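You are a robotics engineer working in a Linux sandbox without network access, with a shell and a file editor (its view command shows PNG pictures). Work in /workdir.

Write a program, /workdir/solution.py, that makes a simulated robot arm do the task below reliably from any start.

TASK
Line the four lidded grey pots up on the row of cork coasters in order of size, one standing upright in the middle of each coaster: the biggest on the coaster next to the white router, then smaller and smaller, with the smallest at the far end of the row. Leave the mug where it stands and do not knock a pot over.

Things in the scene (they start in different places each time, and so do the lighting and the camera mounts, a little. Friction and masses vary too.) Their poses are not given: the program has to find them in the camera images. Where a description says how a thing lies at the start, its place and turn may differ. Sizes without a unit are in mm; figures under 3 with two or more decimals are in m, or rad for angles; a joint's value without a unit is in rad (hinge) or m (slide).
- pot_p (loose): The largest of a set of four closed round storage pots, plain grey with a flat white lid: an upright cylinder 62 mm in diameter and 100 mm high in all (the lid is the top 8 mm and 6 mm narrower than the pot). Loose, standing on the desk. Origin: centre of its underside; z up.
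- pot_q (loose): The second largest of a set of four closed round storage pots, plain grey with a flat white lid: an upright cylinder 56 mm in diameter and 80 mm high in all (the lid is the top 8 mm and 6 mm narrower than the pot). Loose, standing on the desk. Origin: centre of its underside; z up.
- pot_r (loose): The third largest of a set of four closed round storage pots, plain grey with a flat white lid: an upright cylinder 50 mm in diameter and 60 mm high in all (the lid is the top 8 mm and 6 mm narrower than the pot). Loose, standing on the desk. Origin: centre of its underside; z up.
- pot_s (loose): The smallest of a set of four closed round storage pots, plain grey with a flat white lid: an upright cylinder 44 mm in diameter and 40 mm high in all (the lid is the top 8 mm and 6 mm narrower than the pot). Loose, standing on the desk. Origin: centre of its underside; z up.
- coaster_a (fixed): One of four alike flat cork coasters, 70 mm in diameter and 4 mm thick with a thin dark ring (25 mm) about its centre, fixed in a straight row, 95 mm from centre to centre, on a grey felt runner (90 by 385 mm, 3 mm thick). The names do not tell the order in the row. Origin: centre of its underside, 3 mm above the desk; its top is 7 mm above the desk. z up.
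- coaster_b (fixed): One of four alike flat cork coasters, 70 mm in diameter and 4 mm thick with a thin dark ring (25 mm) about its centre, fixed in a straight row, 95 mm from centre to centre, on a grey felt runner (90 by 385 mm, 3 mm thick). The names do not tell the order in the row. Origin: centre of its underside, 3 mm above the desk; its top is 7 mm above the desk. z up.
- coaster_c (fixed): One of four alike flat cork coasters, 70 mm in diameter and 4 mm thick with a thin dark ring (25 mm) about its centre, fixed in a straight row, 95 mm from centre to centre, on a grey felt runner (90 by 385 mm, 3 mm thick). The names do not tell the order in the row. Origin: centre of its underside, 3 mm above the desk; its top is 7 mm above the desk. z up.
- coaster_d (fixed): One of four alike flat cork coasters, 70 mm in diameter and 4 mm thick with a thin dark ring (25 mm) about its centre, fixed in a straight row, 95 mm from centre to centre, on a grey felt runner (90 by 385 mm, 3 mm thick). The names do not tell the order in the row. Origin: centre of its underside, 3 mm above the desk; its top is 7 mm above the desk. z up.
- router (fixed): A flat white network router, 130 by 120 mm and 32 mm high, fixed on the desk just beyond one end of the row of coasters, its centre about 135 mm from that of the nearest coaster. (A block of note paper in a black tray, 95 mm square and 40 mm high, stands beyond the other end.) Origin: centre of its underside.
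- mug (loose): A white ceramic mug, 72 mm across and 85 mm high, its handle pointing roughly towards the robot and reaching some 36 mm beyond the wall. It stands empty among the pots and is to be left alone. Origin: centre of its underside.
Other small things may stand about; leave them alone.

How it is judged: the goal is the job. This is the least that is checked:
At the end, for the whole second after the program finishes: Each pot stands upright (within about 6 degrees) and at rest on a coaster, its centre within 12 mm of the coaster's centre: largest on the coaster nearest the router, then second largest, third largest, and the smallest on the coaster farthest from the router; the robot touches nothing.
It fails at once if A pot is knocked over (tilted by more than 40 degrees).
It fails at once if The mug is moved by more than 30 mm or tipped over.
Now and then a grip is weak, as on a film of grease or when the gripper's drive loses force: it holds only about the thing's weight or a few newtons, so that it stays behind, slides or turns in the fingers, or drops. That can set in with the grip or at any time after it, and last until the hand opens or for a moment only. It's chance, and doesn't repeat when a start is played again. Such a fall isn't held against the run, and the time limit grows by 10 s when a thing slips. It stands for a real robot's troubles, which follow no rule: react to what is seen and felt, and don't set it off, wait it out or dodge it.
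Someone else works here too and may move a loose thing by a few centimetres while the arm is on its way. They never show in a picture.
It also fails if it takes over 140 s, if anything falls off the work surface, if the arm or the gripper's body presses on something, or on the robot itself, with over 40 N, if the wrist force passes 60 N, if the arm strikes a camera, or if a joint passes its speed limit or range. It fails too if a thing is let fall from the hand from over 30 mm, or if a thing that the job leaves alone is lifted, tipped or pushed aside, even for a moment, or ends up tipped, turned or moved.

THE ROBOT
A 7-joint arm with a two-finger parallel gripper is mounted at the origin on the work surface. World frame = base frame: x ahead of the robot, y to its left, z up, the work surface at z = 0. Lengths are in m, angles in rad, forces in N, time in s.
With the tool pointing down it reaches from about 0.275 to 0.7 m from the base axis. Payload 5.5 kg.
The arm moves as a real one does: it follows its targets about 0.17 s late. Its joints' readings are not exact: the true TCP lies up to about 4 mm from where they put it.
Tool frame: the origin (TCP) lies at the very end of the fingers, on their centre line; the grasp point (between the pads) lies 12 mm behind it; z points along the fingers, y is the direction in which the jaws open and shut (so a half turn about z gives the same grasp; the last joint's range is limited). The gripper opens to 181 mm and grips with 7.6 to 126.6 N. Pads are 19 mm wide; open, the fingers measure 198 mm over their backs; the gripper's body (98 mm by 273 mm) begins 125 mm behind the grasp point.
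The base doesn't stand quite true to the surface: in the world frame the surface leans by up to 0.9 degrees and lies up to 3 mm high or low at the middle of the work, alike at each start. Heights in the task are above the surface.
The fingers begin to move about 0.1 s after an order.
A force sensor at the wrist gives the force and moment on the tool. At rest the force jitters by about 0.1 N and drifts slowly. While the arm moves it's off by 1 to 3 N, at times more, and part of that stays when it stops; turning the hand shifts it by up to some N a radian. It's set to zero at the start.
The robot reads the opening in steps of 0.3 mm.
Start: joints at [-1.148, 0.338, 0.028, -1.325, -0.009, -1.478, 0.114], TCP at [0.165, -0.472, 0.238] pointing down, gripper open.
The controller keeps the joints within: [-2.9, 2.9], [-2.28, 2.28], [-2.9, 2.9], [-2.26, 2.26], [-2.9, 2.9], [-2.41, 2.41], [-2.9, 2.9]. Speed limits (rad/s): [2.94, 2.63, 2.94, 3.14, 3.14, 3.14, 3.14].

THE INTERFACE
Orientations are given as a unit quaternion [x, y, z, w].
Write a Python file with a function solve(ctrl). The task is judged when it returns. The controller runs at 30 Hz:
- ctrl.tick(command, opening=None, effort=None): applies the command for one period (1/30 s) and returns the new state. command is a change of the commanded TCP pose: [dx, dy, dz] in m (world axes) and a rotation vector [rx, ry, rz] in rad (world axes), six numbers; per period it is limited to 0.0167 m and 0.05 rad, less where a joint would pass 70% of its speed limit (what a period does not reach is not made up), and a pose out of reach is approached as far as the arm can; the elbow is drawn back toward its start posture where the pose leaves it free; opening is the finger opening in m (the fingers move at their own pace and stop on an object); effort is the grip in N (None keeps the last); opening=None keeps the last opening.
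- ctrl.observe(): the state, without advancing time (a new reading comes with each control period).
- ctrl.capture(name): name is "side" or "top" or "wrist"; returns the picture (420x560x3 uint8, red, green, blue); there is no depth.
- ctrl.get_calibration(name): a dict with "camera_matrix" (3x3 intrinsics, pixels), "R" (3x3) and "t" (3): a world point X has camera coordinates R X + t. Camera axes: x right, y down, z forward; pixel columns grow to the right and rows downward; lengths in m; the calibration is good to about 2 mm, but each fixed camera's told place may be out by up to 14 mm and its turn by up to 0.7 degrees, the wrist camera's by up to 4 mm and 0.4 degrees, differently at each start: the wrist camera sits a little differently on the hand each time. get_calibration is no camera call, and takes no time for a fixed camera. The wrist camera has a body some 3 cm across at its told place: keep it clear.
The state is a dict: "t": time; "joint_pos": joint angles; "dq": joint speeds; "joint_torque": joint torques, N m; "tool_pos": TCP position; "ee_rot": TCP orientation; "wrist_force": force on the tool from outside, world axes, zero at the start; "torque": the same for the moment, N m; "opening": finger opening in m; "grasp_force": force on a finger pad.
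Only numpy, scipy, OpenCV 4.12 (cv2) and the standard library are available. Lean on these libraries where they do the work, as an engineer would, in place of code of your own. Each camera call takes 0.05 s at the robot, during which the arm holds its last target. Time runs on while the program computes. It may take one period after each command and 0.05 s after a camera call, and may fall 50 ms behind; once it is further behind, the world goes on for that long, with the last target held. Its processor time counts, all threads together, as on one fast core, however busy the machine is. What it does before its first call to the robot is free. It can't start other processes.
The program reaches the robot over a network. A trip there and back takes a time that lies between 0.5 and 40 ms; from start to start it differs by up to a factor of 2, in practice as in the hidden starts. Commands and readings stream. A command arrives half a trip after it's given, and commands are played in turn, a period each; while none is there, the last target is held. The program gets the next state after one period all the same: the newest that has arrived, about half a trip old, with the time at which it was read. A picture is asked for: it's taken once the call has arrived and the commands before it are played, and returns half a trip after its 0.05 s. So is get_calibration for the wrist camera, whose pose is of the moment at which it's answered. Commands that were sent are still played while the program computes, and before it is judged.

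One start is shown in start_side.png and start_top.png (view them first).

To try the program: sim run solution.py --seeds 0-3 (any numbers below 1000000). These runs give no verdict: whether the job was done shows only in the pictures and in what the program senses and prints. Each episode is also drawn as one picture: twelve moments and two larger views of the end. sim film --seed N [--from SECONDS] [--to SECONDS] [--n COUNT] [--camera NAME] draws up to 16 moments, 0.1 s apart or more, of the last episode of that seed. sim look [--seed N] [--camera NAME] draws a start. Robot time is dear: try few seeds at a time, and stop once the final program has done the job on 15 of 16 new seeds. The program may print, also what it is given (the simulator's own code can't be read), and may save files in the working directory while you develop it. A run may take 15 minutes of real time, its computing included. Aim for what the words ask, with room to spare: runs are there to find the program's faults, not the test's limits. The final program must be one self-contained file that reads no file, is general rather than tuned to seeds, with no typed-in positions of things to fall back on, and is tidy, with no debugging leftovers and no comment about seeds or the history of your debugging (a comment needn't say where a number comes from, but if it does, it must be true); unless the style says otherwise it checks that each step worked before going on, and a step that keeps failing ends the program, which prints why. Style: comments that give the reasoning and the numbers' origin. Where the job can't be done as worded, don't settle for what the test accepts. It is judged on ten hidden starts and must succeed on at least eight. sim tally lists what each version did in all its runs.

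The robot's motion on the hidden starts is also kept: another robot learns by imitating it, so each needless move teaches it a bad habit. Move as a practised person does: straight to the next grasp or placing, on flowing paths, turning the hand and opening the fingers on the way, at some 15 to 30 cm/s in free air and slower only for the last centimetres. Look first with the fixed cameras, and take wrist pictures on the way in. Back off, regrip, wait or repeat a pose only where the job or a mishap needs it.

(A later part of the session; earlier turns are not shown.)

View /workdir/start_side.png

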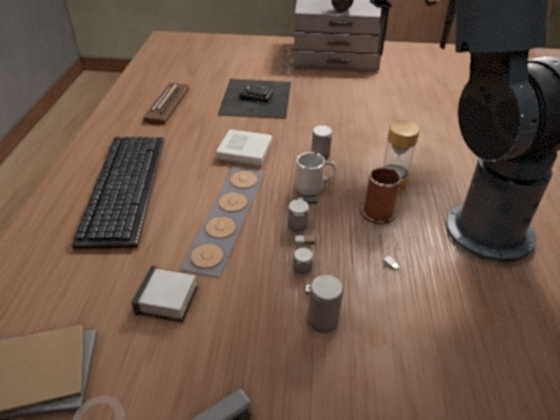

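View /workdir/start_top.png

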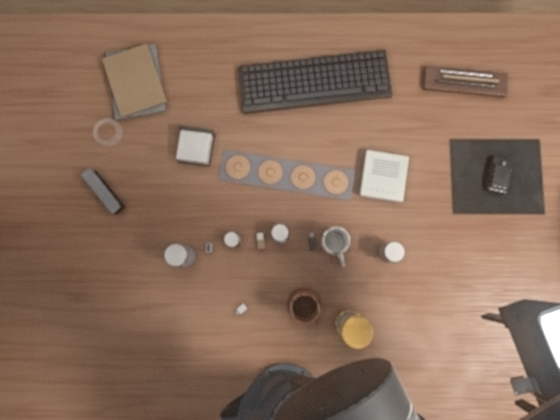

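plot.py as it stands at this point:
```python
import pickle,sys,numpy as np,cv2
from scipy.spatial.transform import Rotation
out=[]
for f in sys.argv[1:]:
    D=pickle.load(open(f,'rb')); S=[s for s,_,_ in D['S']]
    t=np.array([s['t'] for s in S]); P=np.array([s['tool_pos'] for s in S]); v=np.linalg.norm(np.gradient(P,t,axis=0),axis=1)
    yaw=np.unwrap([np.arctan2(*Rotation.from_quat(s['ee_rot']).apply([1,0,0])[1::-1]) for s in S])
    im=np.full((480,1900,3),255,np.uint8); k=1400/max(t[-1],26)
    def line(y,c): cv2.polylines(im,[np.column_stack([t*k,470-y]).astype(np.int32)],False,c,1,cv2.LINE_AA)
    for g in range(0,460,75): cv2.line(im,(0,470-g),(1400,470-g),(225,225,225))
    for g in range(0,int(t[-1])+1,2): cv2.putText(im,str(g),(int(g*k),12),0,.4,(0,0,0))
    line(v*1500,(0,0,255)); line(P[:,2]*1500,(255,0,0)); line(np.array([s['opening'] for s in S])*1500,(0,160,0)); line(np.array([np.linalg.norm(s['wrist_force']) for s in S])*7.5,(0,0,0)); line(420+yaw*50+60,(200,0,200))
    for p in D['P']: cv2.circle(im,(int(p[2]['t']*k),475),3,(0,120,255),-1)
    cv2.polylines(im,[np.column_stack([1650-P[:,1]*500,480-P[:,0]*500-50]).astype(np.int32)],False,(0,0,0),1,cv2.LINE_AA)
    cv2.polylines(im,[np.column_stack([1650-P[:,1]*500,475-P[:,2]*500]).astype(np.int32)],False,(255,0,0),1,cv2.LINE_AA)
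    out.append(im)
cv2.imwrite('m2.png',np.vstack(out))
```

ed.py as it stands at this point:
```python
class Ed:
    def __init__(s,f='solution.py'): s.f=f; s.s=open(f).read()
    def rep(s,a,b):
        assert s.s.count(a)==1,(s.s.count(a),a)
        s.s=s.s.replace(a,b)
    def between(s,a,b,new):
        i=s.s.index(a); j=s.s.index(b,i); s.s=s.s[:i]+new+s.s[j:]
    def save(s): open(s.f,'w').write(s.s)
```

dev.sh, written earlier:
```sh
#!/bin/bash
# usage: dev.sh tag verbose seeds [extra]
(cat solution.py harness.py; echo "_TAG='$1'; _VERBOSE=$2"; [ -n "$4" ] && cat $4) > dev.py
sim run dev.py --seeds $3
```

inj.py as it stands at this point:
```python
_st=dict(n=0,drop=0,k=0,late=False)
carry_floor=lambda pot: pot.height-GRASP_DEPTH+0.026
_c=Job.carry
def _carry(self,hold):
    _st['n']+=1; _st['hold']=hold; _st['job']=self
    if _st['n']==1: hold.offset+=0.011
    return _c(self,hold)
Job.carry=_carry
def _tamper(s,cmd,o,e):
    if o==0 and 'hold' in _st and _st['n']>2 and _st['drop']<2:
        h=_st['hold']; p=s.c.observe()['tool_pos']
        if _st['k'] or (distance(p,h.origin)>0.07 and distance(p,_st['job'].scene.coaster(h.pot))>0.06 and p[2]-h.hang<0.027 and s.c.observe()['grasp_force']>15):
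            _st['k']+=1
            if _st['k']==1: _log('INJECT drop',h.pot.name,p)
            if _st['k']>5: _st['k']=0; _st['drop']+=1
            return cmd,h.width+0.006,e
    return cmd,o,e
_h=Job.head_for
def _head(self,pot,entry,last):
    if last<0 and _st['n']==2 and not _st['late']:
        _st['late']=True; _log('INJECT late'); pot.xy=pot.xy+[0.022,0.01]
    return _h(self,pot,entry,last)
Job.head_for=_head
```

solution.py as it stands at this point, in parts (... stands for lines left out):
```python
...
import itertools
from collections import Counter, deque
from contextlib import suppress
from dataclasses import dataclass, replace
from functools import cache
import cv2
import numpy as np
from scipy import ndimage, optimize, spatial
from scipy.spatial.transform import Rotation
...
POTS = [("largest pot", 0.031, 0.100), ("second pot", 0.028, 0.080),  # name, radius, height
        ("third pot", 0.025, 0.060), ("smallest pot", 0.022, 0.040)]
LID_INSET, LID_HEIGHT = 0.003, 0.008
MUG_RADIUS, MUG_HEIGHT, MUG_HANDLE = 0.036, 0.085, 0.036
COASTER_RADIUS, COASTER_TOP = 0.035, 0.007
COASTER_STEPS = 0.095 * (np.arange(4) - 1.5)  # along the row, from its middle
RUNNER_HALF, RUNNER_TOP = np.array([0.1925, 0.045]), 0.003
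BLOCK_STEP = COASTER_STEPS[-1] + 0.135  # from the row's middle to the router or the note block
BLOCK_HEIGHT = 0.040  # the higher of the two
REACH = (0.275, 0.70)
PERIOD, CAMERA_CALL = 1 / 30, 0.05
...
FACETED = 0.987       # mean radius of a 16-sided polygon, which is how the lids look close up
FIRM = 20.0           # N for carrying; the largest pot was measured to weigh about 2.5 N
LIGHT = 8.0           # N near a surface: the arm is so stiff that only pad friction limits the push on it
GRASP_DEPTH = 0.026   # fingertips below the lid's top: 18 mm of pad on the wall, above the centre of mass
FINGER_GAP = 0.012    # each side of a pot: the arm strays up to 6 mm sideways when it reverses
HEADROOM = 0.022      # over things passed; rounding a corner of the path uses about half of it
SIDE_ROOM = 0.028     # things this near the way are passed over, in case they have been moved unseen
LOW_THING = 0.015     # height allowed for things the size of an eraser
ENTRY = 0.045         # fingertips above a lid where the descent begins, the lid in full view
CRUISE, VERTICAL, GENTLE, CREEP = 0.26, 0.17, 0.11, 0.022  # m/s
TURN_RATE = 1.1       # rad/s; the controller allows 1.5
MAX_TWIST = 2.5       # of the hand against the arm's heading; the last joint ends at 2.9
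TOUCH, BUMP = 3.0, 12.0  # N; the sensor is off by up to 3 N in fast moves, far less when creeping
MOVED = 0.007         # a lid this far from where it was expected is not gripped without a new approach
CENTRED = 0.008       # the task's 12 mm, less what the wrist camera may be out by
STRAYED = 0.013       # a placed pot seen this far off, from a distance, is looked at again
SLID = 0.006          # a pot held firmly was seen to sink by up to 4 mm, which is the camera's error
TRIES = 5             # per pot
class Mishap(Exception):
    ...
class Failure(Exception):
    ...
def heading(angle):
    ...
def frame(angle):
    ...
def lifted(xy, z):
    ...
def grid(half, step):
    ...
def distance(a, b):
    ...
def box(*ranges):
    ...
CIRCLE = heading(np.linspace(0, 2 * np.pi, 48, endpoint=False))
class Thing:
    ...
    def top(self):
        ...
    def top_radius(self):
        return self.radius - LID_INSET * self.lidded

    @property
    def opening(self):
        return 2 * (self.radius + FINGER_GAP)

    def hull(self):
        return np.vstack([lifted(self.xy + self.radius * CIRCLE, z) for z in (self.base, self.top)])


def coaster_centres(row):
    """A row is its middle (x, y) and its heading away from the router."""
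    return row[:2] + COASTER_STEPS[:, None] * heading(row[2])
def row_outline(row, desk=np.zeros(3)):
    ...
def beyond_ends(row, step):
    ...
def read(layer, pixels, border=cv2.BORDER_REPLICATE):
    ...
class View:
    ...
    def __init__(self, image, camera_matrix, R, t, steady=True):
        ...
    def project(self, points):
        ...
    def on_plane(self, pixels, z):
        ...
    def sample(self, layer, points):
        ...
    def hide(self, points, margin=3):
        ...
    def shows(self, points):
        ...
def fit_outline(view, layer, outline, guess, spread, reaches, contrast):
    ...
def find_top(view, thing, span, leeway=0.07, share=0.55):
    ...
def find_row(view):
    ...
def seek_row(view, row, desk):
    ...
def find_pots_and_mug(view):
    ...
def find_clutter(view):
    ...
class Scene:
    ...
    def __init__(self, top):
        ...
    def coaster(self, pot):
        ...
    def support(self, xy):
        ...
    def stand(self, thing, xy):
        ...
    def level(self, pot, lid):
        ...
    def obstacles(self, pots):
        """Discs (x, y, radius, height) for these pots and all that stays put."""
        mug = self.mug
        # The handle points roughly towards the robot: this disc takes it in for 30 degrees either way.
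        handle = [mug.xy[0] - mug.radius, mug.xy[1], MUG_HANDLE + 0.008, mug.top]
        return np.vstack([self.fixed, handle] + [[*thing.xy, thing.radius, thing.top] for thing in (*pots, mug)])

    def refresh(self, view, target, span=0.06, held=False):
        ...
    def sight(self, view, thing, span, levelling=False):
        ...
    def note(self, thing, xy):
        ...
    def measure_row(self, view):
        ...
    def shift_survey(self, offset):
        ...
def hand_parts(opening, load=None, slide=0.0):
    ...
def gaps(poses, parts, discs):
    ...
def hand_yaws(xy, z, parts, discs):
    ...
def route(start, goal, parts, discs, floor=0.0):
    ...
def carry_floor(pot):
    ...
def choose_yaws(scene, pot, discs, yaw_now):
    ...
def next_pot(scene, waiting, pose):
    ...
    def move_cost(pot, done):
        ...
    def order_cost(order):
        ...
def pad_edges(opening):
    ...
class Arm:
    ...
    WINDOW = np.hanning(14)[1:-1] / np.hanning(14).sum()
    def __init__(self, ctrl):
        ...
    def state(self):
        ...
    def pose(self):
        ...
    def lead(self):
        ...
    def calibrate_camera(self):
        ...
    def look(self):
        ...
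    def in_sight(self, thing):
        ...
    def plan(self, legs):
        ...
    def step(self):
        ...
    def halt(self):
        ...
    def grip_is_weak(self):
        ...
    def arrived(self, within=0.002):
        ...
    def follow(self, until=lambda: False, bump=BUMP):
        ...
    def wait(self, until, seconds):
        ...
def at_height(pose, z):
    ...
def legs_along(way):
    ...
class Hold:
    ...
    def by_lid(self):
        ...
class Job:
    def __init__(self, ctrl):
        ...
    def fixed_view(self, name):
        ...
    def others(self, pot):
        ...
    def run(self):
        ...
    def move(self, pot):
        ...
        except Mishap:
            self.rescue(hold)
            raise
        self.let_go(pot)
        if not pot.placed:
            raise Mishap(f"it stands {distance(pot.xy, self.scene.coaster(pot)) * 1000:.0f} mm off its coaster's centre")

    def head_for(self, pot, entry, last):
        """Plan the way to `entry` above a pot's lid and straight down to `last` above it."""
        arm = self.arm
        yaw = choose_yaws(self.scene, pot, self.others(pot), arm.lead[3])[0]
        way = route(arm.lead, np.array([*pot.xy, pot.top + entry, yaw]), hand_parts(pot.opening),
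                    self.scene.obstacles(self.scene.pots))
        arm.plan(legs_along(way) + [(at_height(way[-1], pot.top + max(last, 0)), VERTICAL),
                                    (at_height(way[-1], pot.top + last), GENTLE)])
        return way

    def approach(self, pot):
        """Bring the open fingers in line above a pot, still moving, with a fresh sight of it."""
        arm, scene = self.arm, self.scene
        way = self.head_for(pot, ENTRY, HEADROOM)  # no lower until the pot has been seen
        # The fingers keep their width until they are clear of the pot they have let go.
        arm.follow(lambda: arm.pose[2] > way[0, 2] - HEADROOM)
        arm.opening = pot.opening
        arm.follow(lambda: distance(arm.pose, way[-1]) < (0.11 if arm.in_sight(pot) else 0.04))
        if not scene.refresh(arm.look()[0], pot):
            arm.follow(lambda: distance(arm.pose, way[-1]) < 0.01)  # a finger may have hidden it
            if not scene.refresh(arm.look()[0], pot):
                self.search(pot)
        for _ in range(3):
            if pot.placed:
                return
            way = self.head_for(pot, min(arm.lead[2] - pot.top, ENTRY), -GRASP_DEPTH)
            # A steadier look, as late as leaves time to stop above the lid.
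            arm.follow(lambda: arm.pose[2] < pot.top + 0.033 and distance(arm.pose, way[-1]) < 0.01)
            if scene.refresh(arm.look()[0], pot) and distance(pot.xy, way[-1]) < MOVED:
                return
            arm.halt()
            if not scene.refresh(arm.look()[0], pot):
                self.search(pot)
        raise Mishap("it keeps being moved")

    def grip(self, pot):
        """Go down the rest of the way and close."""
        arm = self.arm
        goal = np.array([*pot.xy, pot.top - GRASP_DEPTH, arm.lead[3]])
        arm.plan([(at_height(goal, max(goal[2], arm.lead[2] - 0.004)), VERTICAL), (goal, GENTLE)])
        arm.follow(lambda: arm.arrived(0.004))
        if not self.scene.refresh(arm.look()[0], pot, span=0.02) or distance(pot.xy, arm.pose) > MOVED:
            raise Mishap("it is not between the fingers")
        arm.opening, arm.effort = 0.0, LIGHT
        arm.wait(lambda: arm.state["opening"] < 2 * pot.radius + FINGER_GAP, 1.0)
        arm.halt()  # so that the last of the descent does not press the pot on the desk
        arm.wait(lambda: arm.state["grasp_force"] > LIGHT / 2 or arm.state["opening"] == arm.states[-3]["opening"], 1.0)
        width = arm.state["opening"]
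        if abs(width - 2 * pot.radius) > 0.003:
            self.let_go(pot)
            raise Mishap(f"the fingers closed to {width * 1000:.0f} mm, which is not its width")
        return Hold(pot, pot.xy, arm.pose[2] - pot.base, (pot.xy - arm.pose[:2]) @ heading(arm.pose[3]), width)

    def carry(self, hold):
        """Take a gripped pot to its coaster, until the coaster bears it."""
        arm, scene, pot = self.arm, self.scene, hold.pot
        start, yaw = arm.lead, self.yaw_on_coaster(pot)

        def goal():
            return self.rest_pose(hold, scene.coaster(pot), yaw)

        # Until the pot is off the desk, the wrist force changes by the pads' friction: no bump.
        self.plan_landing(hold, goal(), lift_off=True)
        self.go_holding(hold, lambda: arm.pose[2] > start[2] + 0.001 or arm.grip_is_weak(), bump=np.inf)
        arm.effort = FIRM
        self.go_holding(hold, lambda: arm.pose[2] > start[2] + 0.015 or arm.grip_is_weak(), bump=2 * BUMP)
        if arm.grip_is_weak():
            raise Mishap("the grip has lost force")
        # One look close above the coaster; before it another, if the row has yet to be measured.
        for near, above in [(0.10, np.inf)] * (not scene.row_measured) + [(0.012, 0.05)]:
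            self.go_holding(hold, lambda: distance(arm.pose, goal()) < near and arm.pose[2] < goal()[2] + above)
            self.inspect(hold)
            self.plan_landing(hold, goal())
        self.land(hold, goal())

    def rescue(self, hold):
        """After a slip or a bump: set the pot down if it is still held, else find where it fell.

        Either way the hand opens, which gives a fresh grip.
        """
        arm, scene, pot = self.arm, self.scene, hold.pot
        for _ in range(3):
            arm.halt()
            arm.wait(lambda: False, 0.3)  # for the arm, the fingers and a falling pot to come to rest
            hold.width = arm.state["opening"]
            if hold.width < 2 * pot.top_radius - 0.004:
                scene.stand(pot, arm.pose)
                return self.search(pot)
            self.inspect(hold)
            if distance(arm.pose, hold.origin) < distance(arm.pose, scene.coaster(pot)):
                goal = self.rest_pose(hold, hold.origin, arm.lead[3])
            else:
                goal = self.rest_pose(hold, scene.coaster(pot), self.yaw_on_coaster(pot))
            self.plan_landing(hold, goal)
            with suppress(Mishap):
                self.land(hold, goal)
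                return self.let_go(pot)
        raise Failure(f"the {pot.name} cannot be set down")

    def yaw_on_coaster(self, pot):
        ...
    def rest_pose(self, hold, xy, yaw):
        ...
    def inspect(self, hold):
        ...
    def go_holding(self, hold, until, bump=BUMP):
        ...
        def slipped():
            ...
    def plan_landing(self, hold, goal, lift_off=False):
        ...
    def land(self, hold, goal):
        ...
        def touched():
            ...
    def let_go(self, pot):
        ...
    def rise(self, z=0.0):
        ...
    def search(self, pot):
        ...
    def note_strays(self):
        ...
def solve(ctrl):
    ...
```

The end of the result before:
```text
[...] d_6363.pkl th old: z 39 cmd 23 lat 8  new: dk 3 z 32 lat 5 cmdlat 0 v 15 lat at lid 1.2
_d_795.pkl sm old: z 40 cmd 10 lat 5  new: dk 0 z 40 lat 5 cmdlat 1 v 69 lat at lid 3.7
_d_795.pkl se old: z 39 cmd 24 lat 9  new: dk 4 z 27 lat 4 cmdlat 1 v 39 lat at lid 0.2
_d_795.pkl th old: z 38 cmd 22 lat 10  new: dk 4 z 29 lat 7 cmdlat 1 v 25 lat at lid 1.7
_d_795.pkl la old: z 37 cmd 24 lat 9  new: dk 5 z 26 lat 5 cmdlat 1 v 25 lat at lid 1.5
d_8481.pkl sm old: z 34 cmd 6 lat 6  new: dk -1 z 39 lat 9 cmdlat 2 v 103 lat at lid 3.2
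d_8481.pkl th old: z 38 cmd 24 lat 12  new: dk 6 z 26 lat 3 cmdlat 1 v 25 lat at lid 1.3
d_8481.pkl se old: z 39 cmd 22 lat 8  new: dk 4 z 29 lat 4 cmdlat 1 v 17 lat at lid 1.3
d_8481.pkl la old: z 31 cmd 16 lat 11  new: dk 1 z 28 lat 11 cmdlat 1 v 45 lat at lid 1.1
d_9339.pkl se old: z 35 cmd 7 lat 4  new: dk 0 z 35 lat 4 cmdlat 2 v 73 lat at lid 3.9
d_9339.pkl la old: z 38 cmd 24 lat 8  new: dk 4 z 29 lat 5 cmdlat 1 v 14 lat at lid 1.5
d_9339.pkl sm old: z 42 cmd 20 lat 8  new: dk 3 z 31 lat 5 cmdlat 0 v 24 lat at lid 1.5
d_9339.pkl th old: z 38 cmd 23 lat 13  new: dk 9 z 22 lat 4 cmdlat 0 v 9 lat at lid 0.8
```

```bash
cd /workdir && python3 plot.py data/r_d_13154.pkl data/r_d_9339.pkl data/r_d_8481.pkl data/r_d_795.pkl
```

View /workdir/m2.png

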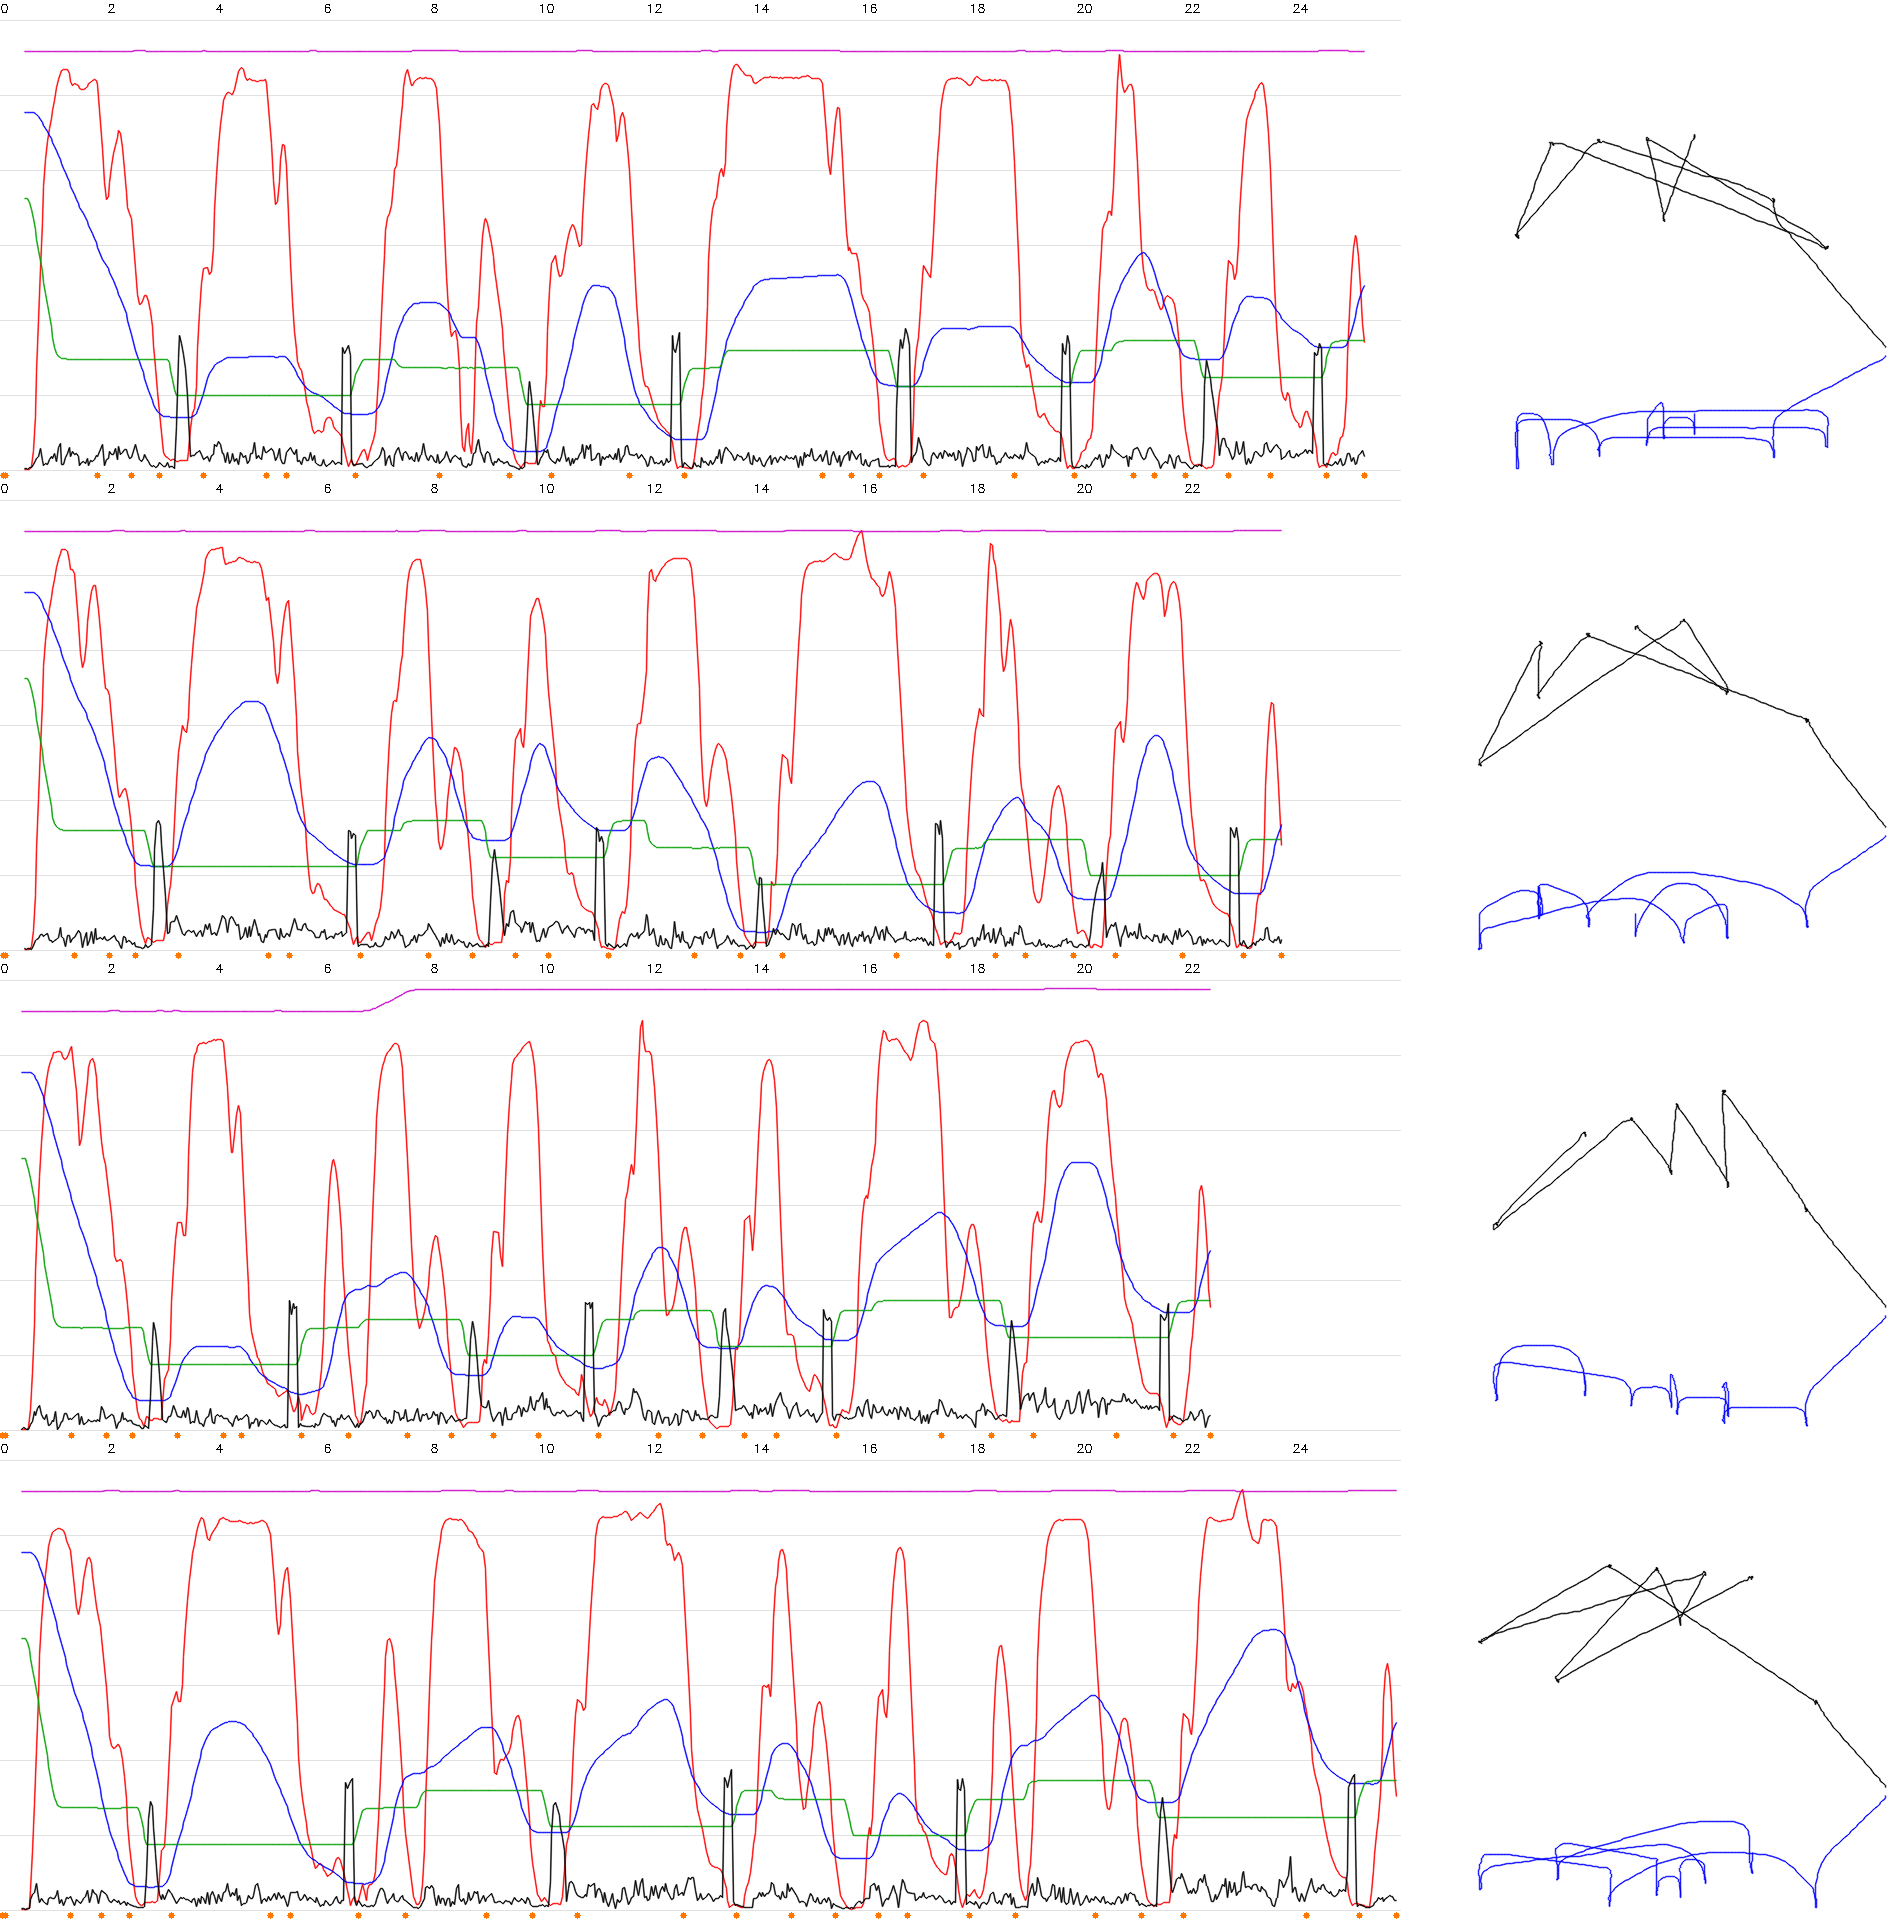

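```bash
cd /workdir && cp solution.py sol_e.py && python3 - <<'E'
from ed import Ed
e=Ed()
e.between('    def head_for(self','    def grip(self','''    def head_for(self, pot, entry, last):
        """Plan the way to `entry` above a pot's lid and straight down to `last` above it."""
        arm = self.arm
        yaw = choose_yaws(self.scene, pot, self.others(pot), arm.lead[3])[0]
        goal = np.array([*pot.xy, pot.top + entry, yaw])
        # A small correction on the way down need not clear the neighbours again: the hand would bob.
        small = distance(arm.lead, goal) < 2 * MOVED and abs(yaw - arm.lead[3]) < 0.2
        nearby = [pot] if small else self.scene.loose
        way = route(arm.lead, goal, hand_parts(pot.opening), self.scene.obstacles(self.scene.pots))
        arm.plan(legs_along(way) + [(at_height(goal, pot.top + max(last, 0)), VERTICAL),
                                    (at_height(goal, pot.top + last), GENTLE)])
        return way

    def approach(self, pot):
        """Bring the open fingers in line above a pot, still moving, with a fresh sight of it."""
        arm, scene = self.arm, self.scene
        way = self.head_for(pot, ENTRY, HEADROOM)  # no lower until the pot has been seen
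        # The fingers keep their width until they are clear of the pot they have let go.
        arm.follow(lambda: arm.pose[2] > way[0, 2] - HEADROOM)
        arm.opening = pot.opening
        arm.follow(lambda: distance(arm.pose, way[-1]) < (0.11 if arm.in_sight(pot) else 0.04))
        if not scene.refresh(arm.look()[0], pot):
            arm.follow(lambda: distance(arm.pose, way[-1]) < 0.01)  # a finger may have hidden it
            if not scene.refresh(arm.look()[0], pot):
                self.search(pot)
        for _ in range(3):
            if pot.placed:
                return
            way = self.head_for(pot, min(arm.lead[2] - pot.top, ENTRY), -GRASP_DEPTH)
            # A steadier look, late but before the command, which the arm trails, reaches the lid.
            arm.follow(lambda: max(arm.lead[2], arm.command[2]) < pot.top + 0.014)
            if scene.refresh(arm.look()[0], pot) and distance(pot.xy, way[-1]) < MOVED:
                return
            arm.halt()
            if not scene.refresh(arm.look()[0], pot):
                self.search(pot)
            # From so low the hand must be in line before it starts down again.
            self.head_for(pot, HEADROOM, HEADROOM)
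            arm.follow(lambda: arm.arrived(FINGER_GAP))
        raise Mishap("it keeps being moved")

''')
e.rep('''        small = distance(arm.lead, goal) < 2 * MOVED and abs(yaw - arm.lead[3]) < 0.2
        nearby = [pot] if small else self.scene.loose
        way = route(arm.lead, goal, hand_parts(pot.opening), self.scene.obstacles(self.scene.pots))
''','''        small = distance(arm.lead, goal) < 2 * MOVED and abs(yaw - arm.lead[3]) < 0.2
        discs = np.array([pot.disc()]) if small else self.scene.obstacles(self.scene.pots)
        way = route(arm.lead, goal, hand_parts(pot.opening), discs)
''')
e.rep('''    def hull(self):
''','''    def disc(self):
        return [*self.xy, self.radius, self.top]

    def hull(self):
''')
e.rep('[[*thing.xy, thing.radius, thing.top] for thing in (*pots, mug)]','[thing.disc() for thing in (*pots, mug)]')
e.rep('''        self.go_holding(hold, lambda: arm.pose[2] > start[2] + 0.015 or arm.grip_is_weak(), bump=2 * BUMP)
''','''        self.go_holding(hold, lambda: clear() or arm.grip_is_weak(), bump=2 * BUMP)
''')
e.rep('''        # Until the pot is off the desk, the wrist''','''        def clear():  # a short hop starts down again before it has got that high
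            return arm.pose[2] > start[2] + 0.015 or arm.lead[2] < arm.command[2]

        # Until the pot is off the desk, the wrist''')
e.rep('''            self.inspect(hold)
            if distance(arm.pose, hold.origin)''','''            self.inspect(hold)
            if arm.state["wrist_force"][2] > BUMP / 2 and pot.base < scene.support(pot.xy) + COASTER_TOP:
                scene.stand(pot, arm.pose)  # the surface already bears it
                return self.let_go(pot)
            if distance(arm.pose, hold.origin)''')
e.save()
E
cat > inj.py <<'E'
# plan: carry 1 -> drop mid-way (low carry); carry 3 -> offset; approach after carry 4 -> late move; carry 5 -> greasy stay-behind
_st=dict(n=0,drop=0,k=0,late=False,gre=None)
_cf=carry_floor
carry_floor=lambda pot: pot.height-GRASP_DEPTH+0.026 if _st['n']==1 else _cf(pot)
_c=Job.carry
def _carry(self,hold):
    _st['n']+=1; _st['hold']=hold; _st['job']=self; _st['z0']=self.arm.pose[2]
    if _st['n']==3: hold.offset+=0.011; _log('INJECT offset')
    _st['gre']=_st['n']==5
    if _st['gre']: _log('INJECT grease')
    return _c(self,hold)
Job.carry=_carry
_w=Arm.grip_is_weak
Arm.grip_is_weak=lambda s: False if _st['gre'] else _w(s)
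def _tamper(s,cmd,o,e):
    if o!=0: _st['gre']=False
    if o==0 and 'hold' in _st:
        h=_st['hold']; p=s.c.observe()['tool_pos']
        if _st['gre']:
            up=p[2]-_st['z0']
            return cmd,(h.width+0.0008 if up<0.019 else h.width-0.005 if up<0.027 else 0),e
        if _st['n']==1 and _st['drop']<1 and (_st['k'] or (distance(p,h.origin)>0.07 and distance(p,_st['job'].scene.coaster(h.pot))>0.06 and p[2]-h.hang<0.028)):
            _st['k']+=1
            if _st['k']==1: _log('INJECT drop',h.pot.name,p)
            if _st['k']>5: _st['k']=0; _st['drop']+=1
            return cmd,h.width+0.006,e
    return cmd,o,e
_h=Job.head_for
def _head(self,pot,entry,last):
    if last<0 and _st['n']==2 and not _st['late']:
        _st['late']=True; _log('INJECT late'); pot.xy=pot.xy+[0.022,0.01]
    return _h(self,pot,entry,last)
Job.head_for=_head
E
./dev.sh f 1 10,17 inj.py | grep -v level | cut -c1-150
```

```text
seed 10: ran (29.25 s, 0.39 s of it while the program computed)
  peaks (forces smoothed over 0.04 s; joint_speed as a share of its limit): {'wrist_N': 16.21, 'joint_speed': 0.23}
  printed:
    16.4 s, third pot: it stands 12 mm off its coaster's centre
    22.6 s, smallest pot: it slipped in the fingers
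    All four pots stand on their coasters.
    data/r_f_27406.pkl
    0.42 approach largest pot
    1.27    refresh True [ 373.4 -419.6] row [ 555.7 -115.  1545. ] False mug [360.6 327. ] 10000
    1.83    refresh True [ 374.1 -420.5] row [ 556.  -113.3 1550.1] True mug [360.9 328.7] 10000
    1.83 grip largest pot
    2.38    refresh True [ 373.  -420.6] row [ 556.  -113.3 1550.1] True mug [360.9 328.7] 10000
    2.65 carry
    2.65    goal [  553.6  -257.1    82.  -1221.7] slide 0.0 off -1.4
    4.23    refresh False [ 546.4 -261.8] row [ 556.3 -113.2 1552.5] True mug [361.1 328.8] 10000
    4.23    goal [  554.1  -257.     82.  -1221.7] slide 0.0 off -1.4
    4.23 land
    5.20 let_go largest pot
    5.45    refresh True [ 553.4 -257. ] row [ 555.9 -113.2 1553.4] True mug [360.8 328.8] 10000
    5.51 approach second pot
    7.03    refresh True [425.3 -41.9] row [ 555.9 -113.2 1553.4] True mug [360.8 328.8] 11000
    7.32    refresh True [425.9 -42.6] row [ 557.1 -111.3 1556. ] True mug [361.9 330.7] 11000
    7.32 grip second pot
    7.90    refresh True [425.6 -42.9] row [ 556.8 -111.1 1556.2] True mug [361.7 330.9] 11000
    7.90 INJECT drop largest pot [425.3 -43.1  55.6]
    8.30 carry
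    8.30    goal [  556.   -158.4    61.6 -1221.7] slide 0.0 off 0.2
    9.65    refresh False [ 549.9 -150.7] row [ 556.6 -111.8 1554.4] True mug [361.5 330.2] 11000
    9.65    goal [  555.8  -159.1    61.6 -1221.7] slide 0.0 off 0.2
    9.65 land
    10.35 let_go second pot
    10.61    refresh True [ 557. -159.] row [ 556.4 -112.2 1553.6] True mug [361.3 329.8] 11000
    10.61 approach third pot
    12.12    refresh True [442.4  72.2] row [ 556.4 -112.2 1553.6] True mug [361.3 329.8] 11100
    12.12 INJECT late
    12.51    refresh True [442.1  73.2] row [ 557.4 -110.1 1554.8] True mug [362.3 331.9] 11100
    12.62    refresh True [442.   73.3] row [ 557.6 -110.  1555.6] True mug [362.5 332. ] 11100
    13.22    refresh True [441.9  73.5] row [ 557.6 -109.8 1555.3] True mug [362.5 332.2] 11100
    13.22 grip third pot
    13.77    refresh True [441.7  73.3] row [ 557.4 -109.9 1554.7] True mug [362.3 332.1] 11100
    14.03 INJECT offset
    14.03 carry
    14.03    goal [  554.4   -52.2    40.8 -1221.7] slide 0.0 off 10.9
    15.35    refresh False [547.4 -42.9] row [ 557.2 -110.9 1554.9] True mug [362.1 331.1] 11100
    15.35    goal [  554.3   -53.2    40.8 -1221.7] slide 0.0 off 10.9
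    15.35 land
    16.12 let_go third pot
    16.37    refresh True [554.8 -52.7] row [ 557.  -111.5 1554. ] True mug [361.9 330.5] 11100
    16.37 grip third pot
    16.46    refresh True [554.7 -52.7] row [ 557.  -111.6 1553.9] True mug [361.9 330.4] 11100
    16.73 carry
    16.73    goal [  558.    -64.7    40.4 -1221.7] slide 0.0 off -0.5
    17.24    refresh False [551.2 -55.3] row [ 557.  -111.7 1554.1] True mug [361.9 330.3] 11100
    17.24    goal [  558.    -64.7    40.4 -1221.7] slide 0.0 off -0.5
    17.24 land
    18.21 let_go third pot
    18.46    refresh True [558.1 -64.2] row [ 556.9 -111.5 1553.9] True mug [361.8 330.5] 11100
    18.46 approach smallest pot
    20.27    refresh True [379.7 221.3] row [ 556.9 -111.5 1553.9] True mug [361.8 330.5] 11110
    20.60    refresh True [379.5 221.8] row [ 556.9 -111.5 1553.9] True mug [361.8 330.5] 11110
    20.60 grip smallest pot
    21.18    refresh True [379.2 221.5] row [ 556.9 -111.5 1553.9] True mug [361.8 330.5] 11110
    21.45 INJECT grease
    21.45 carry
    21.45    goal [  559.4    30.8    19.2 -1221.7] slide 0.0 off -0.2
    22.15 rescue
    22.55 search smallest pot
    22.55 rise
    22.63    refresh True [380.8 212.4] row [ 556.9 -111.5 1553.9] True mug [361.8 330.5] 11110
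    22.63 approach smallest pot
    22.69    refresh True [380.6 212.4] row [ 556.9 -111.5 1553.9] True mug [361.8 330.5] 11110
    23.18    refresh True [376.6 219.8] row [ 556.9 -111.5 1553.9] True mug [361.8 330.5] 11110
    23.29    refresh True [376.6 219.7] row [ 556.9 -111.5 1553.9] True mug [361.8 330.5] 11110
    23.64    refresh True [376.6 219.8] row [ 556.9 -111.5 1553.9] True mug [361.8 330.5] 11110
    23.64 grip smallest pot
    24.20    refresh True [376.4 219.4] row [ 556.9 -111.5 1553.9] True mug [361.8 330.5] 11110
    24.47 carry
    24.47    goal [  559.3    31.2    19.1 -1221.7] slide 0.0 off 0.2
    26.25    refresh False [551.   36.4] row [ 557.6 -111.  1555. ] True mug [362.5 331. ] 11110
    26.25    goal [  559.8    31.7    19.1 -1221.7] slide 0.0 off 0.2
    26.25 land
    26.95 let_go smallest pot
    27.20    refresh True [560.3  32.1] row [ 557.5 -111.4 1555.5] True mug [362.4 330.6] 11110
    27.20 rise
    27.88 strays [] [-2.  -3.1] [ 0.2 -0.1] [-0.1 -0.2] [0.6 1.1]
seed 17: ran (35.3 s, 0.43 s of it while the program computed)
  peaks (forces smoothed over 0.04 s; joint_speed as a share of its limit): {'wrist_N': 16.95, 'joint_speed': 0.26}
  printed:
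    20.4 s, second pot: it stands 10 mm off its coaster's centre
    26.5 s, largest pot: it slipped in the fingers
    29.5 s, largest pot: it slipped in the fingers
    All four pots stand on their coasters.
    data/r_f_13154.pkl
    0.43 approach third pot
    1.89    refresh True [ 460.5 -247.3] row [ 579.8   51.1 1616.4] False mug [444.2 193.5] 01100
    2.48    refresh True [ 459.5 -247.8] row [ 579.8   51.1 1616.4] False mug [444.2 193.5] 01100
    2.48 grip third pot
    3.02    refresh True [ 459.5 -247.9] row [ 579.8   51.1 1616.4] False mug [444.2 193.5] 01100
    3.29 carry
    3.29    goal [  577.8    98.1    42.6 -1221.7] slide 0.0 off -0.5
    4.91    refresh False [546.5   3.3] row [ 580.2   54.4 1618.3] True mug [444.6 196.8] 01100
    4.91    goal [  578.1   101.3    42.6 -1221.7] slide 0.0 off -0.5
    5.37    refresh False [575.7  91. ] row [ 580.2   54.4 1618.3] True mug [444.6 196.8] 01100
    5.37    goal [  578.1   101.3    42.6 -1221.7] slide 0.0 off -0.5
    5.37 land
    6.23 let_go third pot
    6.48    refresh True [579.9 101. ] row [ 580.7   54.5 1616.6] True mug [445.1 196.9] 01100
    6.48 approach smallest pot
    8.05    refresh True [386.8 266.5] row [ 580.7   54.5 1616.6] True mug [442.8 199.1] 01111
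    8.44    refresh True [386.2 267.1] row [ 578.9   56.  1617.6] True mug [442.2 199.6] 01111
    8.44 grip smallest pot
    9.03    refresh True [386.3 266.8] row [ 578.9   56.  1617.6] True mug [442.1 199.5] 01111
    9.03 INJECT drop third pot [386.3 266.7  12.6]
    9.43 carry
    9.43    goal [  572.3   198.     18.3 -1221.7] slide 0.0 off -0.4
    11.38    refresh False [562.  200.5] row [ 580.5   54.8 1616.2] True mug [442.1 199.5] 01111
    11.38    goal [  574.2   196.8    18.3 -1221.7] slide 0.0 off -0.4
    11.38 land
    12.14 let_go smallest pot
    12.40    refresh True [574.2 197.5] row [ 580.7   55.  1616.5] True mug [442.1 199.5] 01111
    12.40 approach second pot
    14.98    refresh True [ 363.7 -354. ] row [ 580.7   55.  1616.5] True mug [442.1 199.5] 01111
    14.98 INJECT late
    15.47    refresh True [ 363.4 -354.9] row [ 580.7   55.  1616.5] True mug [442.1 199.5] 01111
    15.59    refresh True [ 363.6 -355. ] row [ 580.7   55.  1616.5] True mug [442.1 199.5] 01111
    16.31    refresh True [ 363.3 -355.3] row [ 580.7   55.  1616.5] True mug [442.1 199.5] 01111
    16.31 grip second pot
    16.86    refresh True [ 363.4 -355.5] row [ 580.7   55.  1616.5] True mug [442.1 199.5] 01111
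    17.12 INJECT offset
    17.12 carry
    17.12    goal [  578.9    18.2    59.  -1221.7] slide 0.0 off 11.3
    19.44    refresh False [575.1   8.6] row [ 580.8   54.1 1615.6] True mug [442.1 199.5] 01111
    19.44    goal [  579.     17.3    59.  -1221.7] slide 0.0 off 11.3
    19.44 land
    20.18 let_go second pot
    20.43    refresh True [579.9  16.1] row [ 580.8   54.2 1615.2] True mug [442.1 199.5] 01111
    20.43 grip second pot
    20.52    refresh True [579.9  16.1] row [ 580.8   54.2 1615.2] True mug [442.1 199.5] 01111
    20.78 carry
    20.78    goal [  583.      6.6    59.9 -1221.7] slide 0.0 off -0.2
    21.20    refresh False [575.8  14.6] row [ 580.8   54.3 1615.4] True mug [442.1 199.5] 01111
    21.20    goal [  582.9     6.6    59.9 -1221.7] slide 0.0 off -0.2
    21.20 land
    22.23 let_go second pot
    22.49    refresh True [583.5   6.6] row [ 580.8   54.1 1615.8] True mug [442.1 199.5] 01111
    22.49 approach largest pot
    23.54    refresh True [423.5 -27.4] row [ 580.8   54.1 1615.8] True mug [442.1 199.5] 11111
    23.89    refresh True [423.  -27.3] row [ 580.4   54.  1616.5] True mug [442.1 199.5] 11111
    23.89 grip largest pot
    24.55    refresh True [423.  -27.8] row [ 580.1   53.7 1617.2] True mug [442.1 199.5] 11111
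    24.82 INJECT grease
    24.82 carry
    24.82    goal [  586.6   -88.5    81.1 -1221.7] slide 0.0 off 0.1
    25.52 rescue
    25.92 search largest pot
    25.92 rise
    26.53    refresh True [423.7 -28. ] row [ 580.4   53.8 1616.8] True mug [442.1 199.5] 11111
    26.53 approach largest pot
    26.58    refresh True [423.6 -28. ] row [ 580.5   53.8 1616.6] True mug [442.1 199.5] 11111
    27.13    refresh True [423.4 -27.9] row [ 580.3   53.9 1616.7] True mug [442.1 199.5] 11111
    27.13 grip largest pot
    27.76    refresh True [423.6 -28.3] row [ 580.1   53.7 1617.5] True mug [442.1 199.5] 11111
    28.02 carry
    28.02    goal [  586.8   -88.7    81.1 -1221.7] slide 0.0 off -0.1
    28.52 rescue
    28.89 search largest pot
    28.89 rise
    29.54    refresh True [423.9 -27.9] row [ 580.1   53.9 1618. ] True mug [442.1 199.5] 11111
    29.54 approach largest pot
    29.59    refresh True [423.9 -27.9] row [ 580.1   53.9 1618.4] True mug [442.1 199.5] 11111
    30.05    refresh True [423.9 -28. ] row [ 580.2   53.9 1617.4] True mug [442.1 199.5] 11111
    30.05 grip largest pot
    30.60    refresh True [424.1 -28.4] row [ 580.1   53.7 1617.6] True mug [442.1 199.5] 11111
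    30.87 carry
    30.87    goal [  586.8   -88.8    81.  -1221.7] slide 0.0 off -0.2
    32.22    refresh False [578.1 -84. ] row [ 580.4   53.1 1618.4] True mug [442.1 199.5] 11111
    32.22    goal [  587.3   -89.4    81.  -1221.7] slide 0.0 off -0.2
    32.22 land
    32.95 let_go largest pot
    33.21    refresh True [588.  -89.1] row [ 580.4   53.  1618.1] True mug [442.1 199.5] 11111
    33.21 rise
    33.89 strays [] [0.9 0.3] [0.8 1. ] [1.8 0.6] [0.6 2.2]
seed 10 drawn, picture: /workdir/pics/film_38_10.png
seed 17 drawn, picture: /workdir/pics/film_38_17.png
2 run
```

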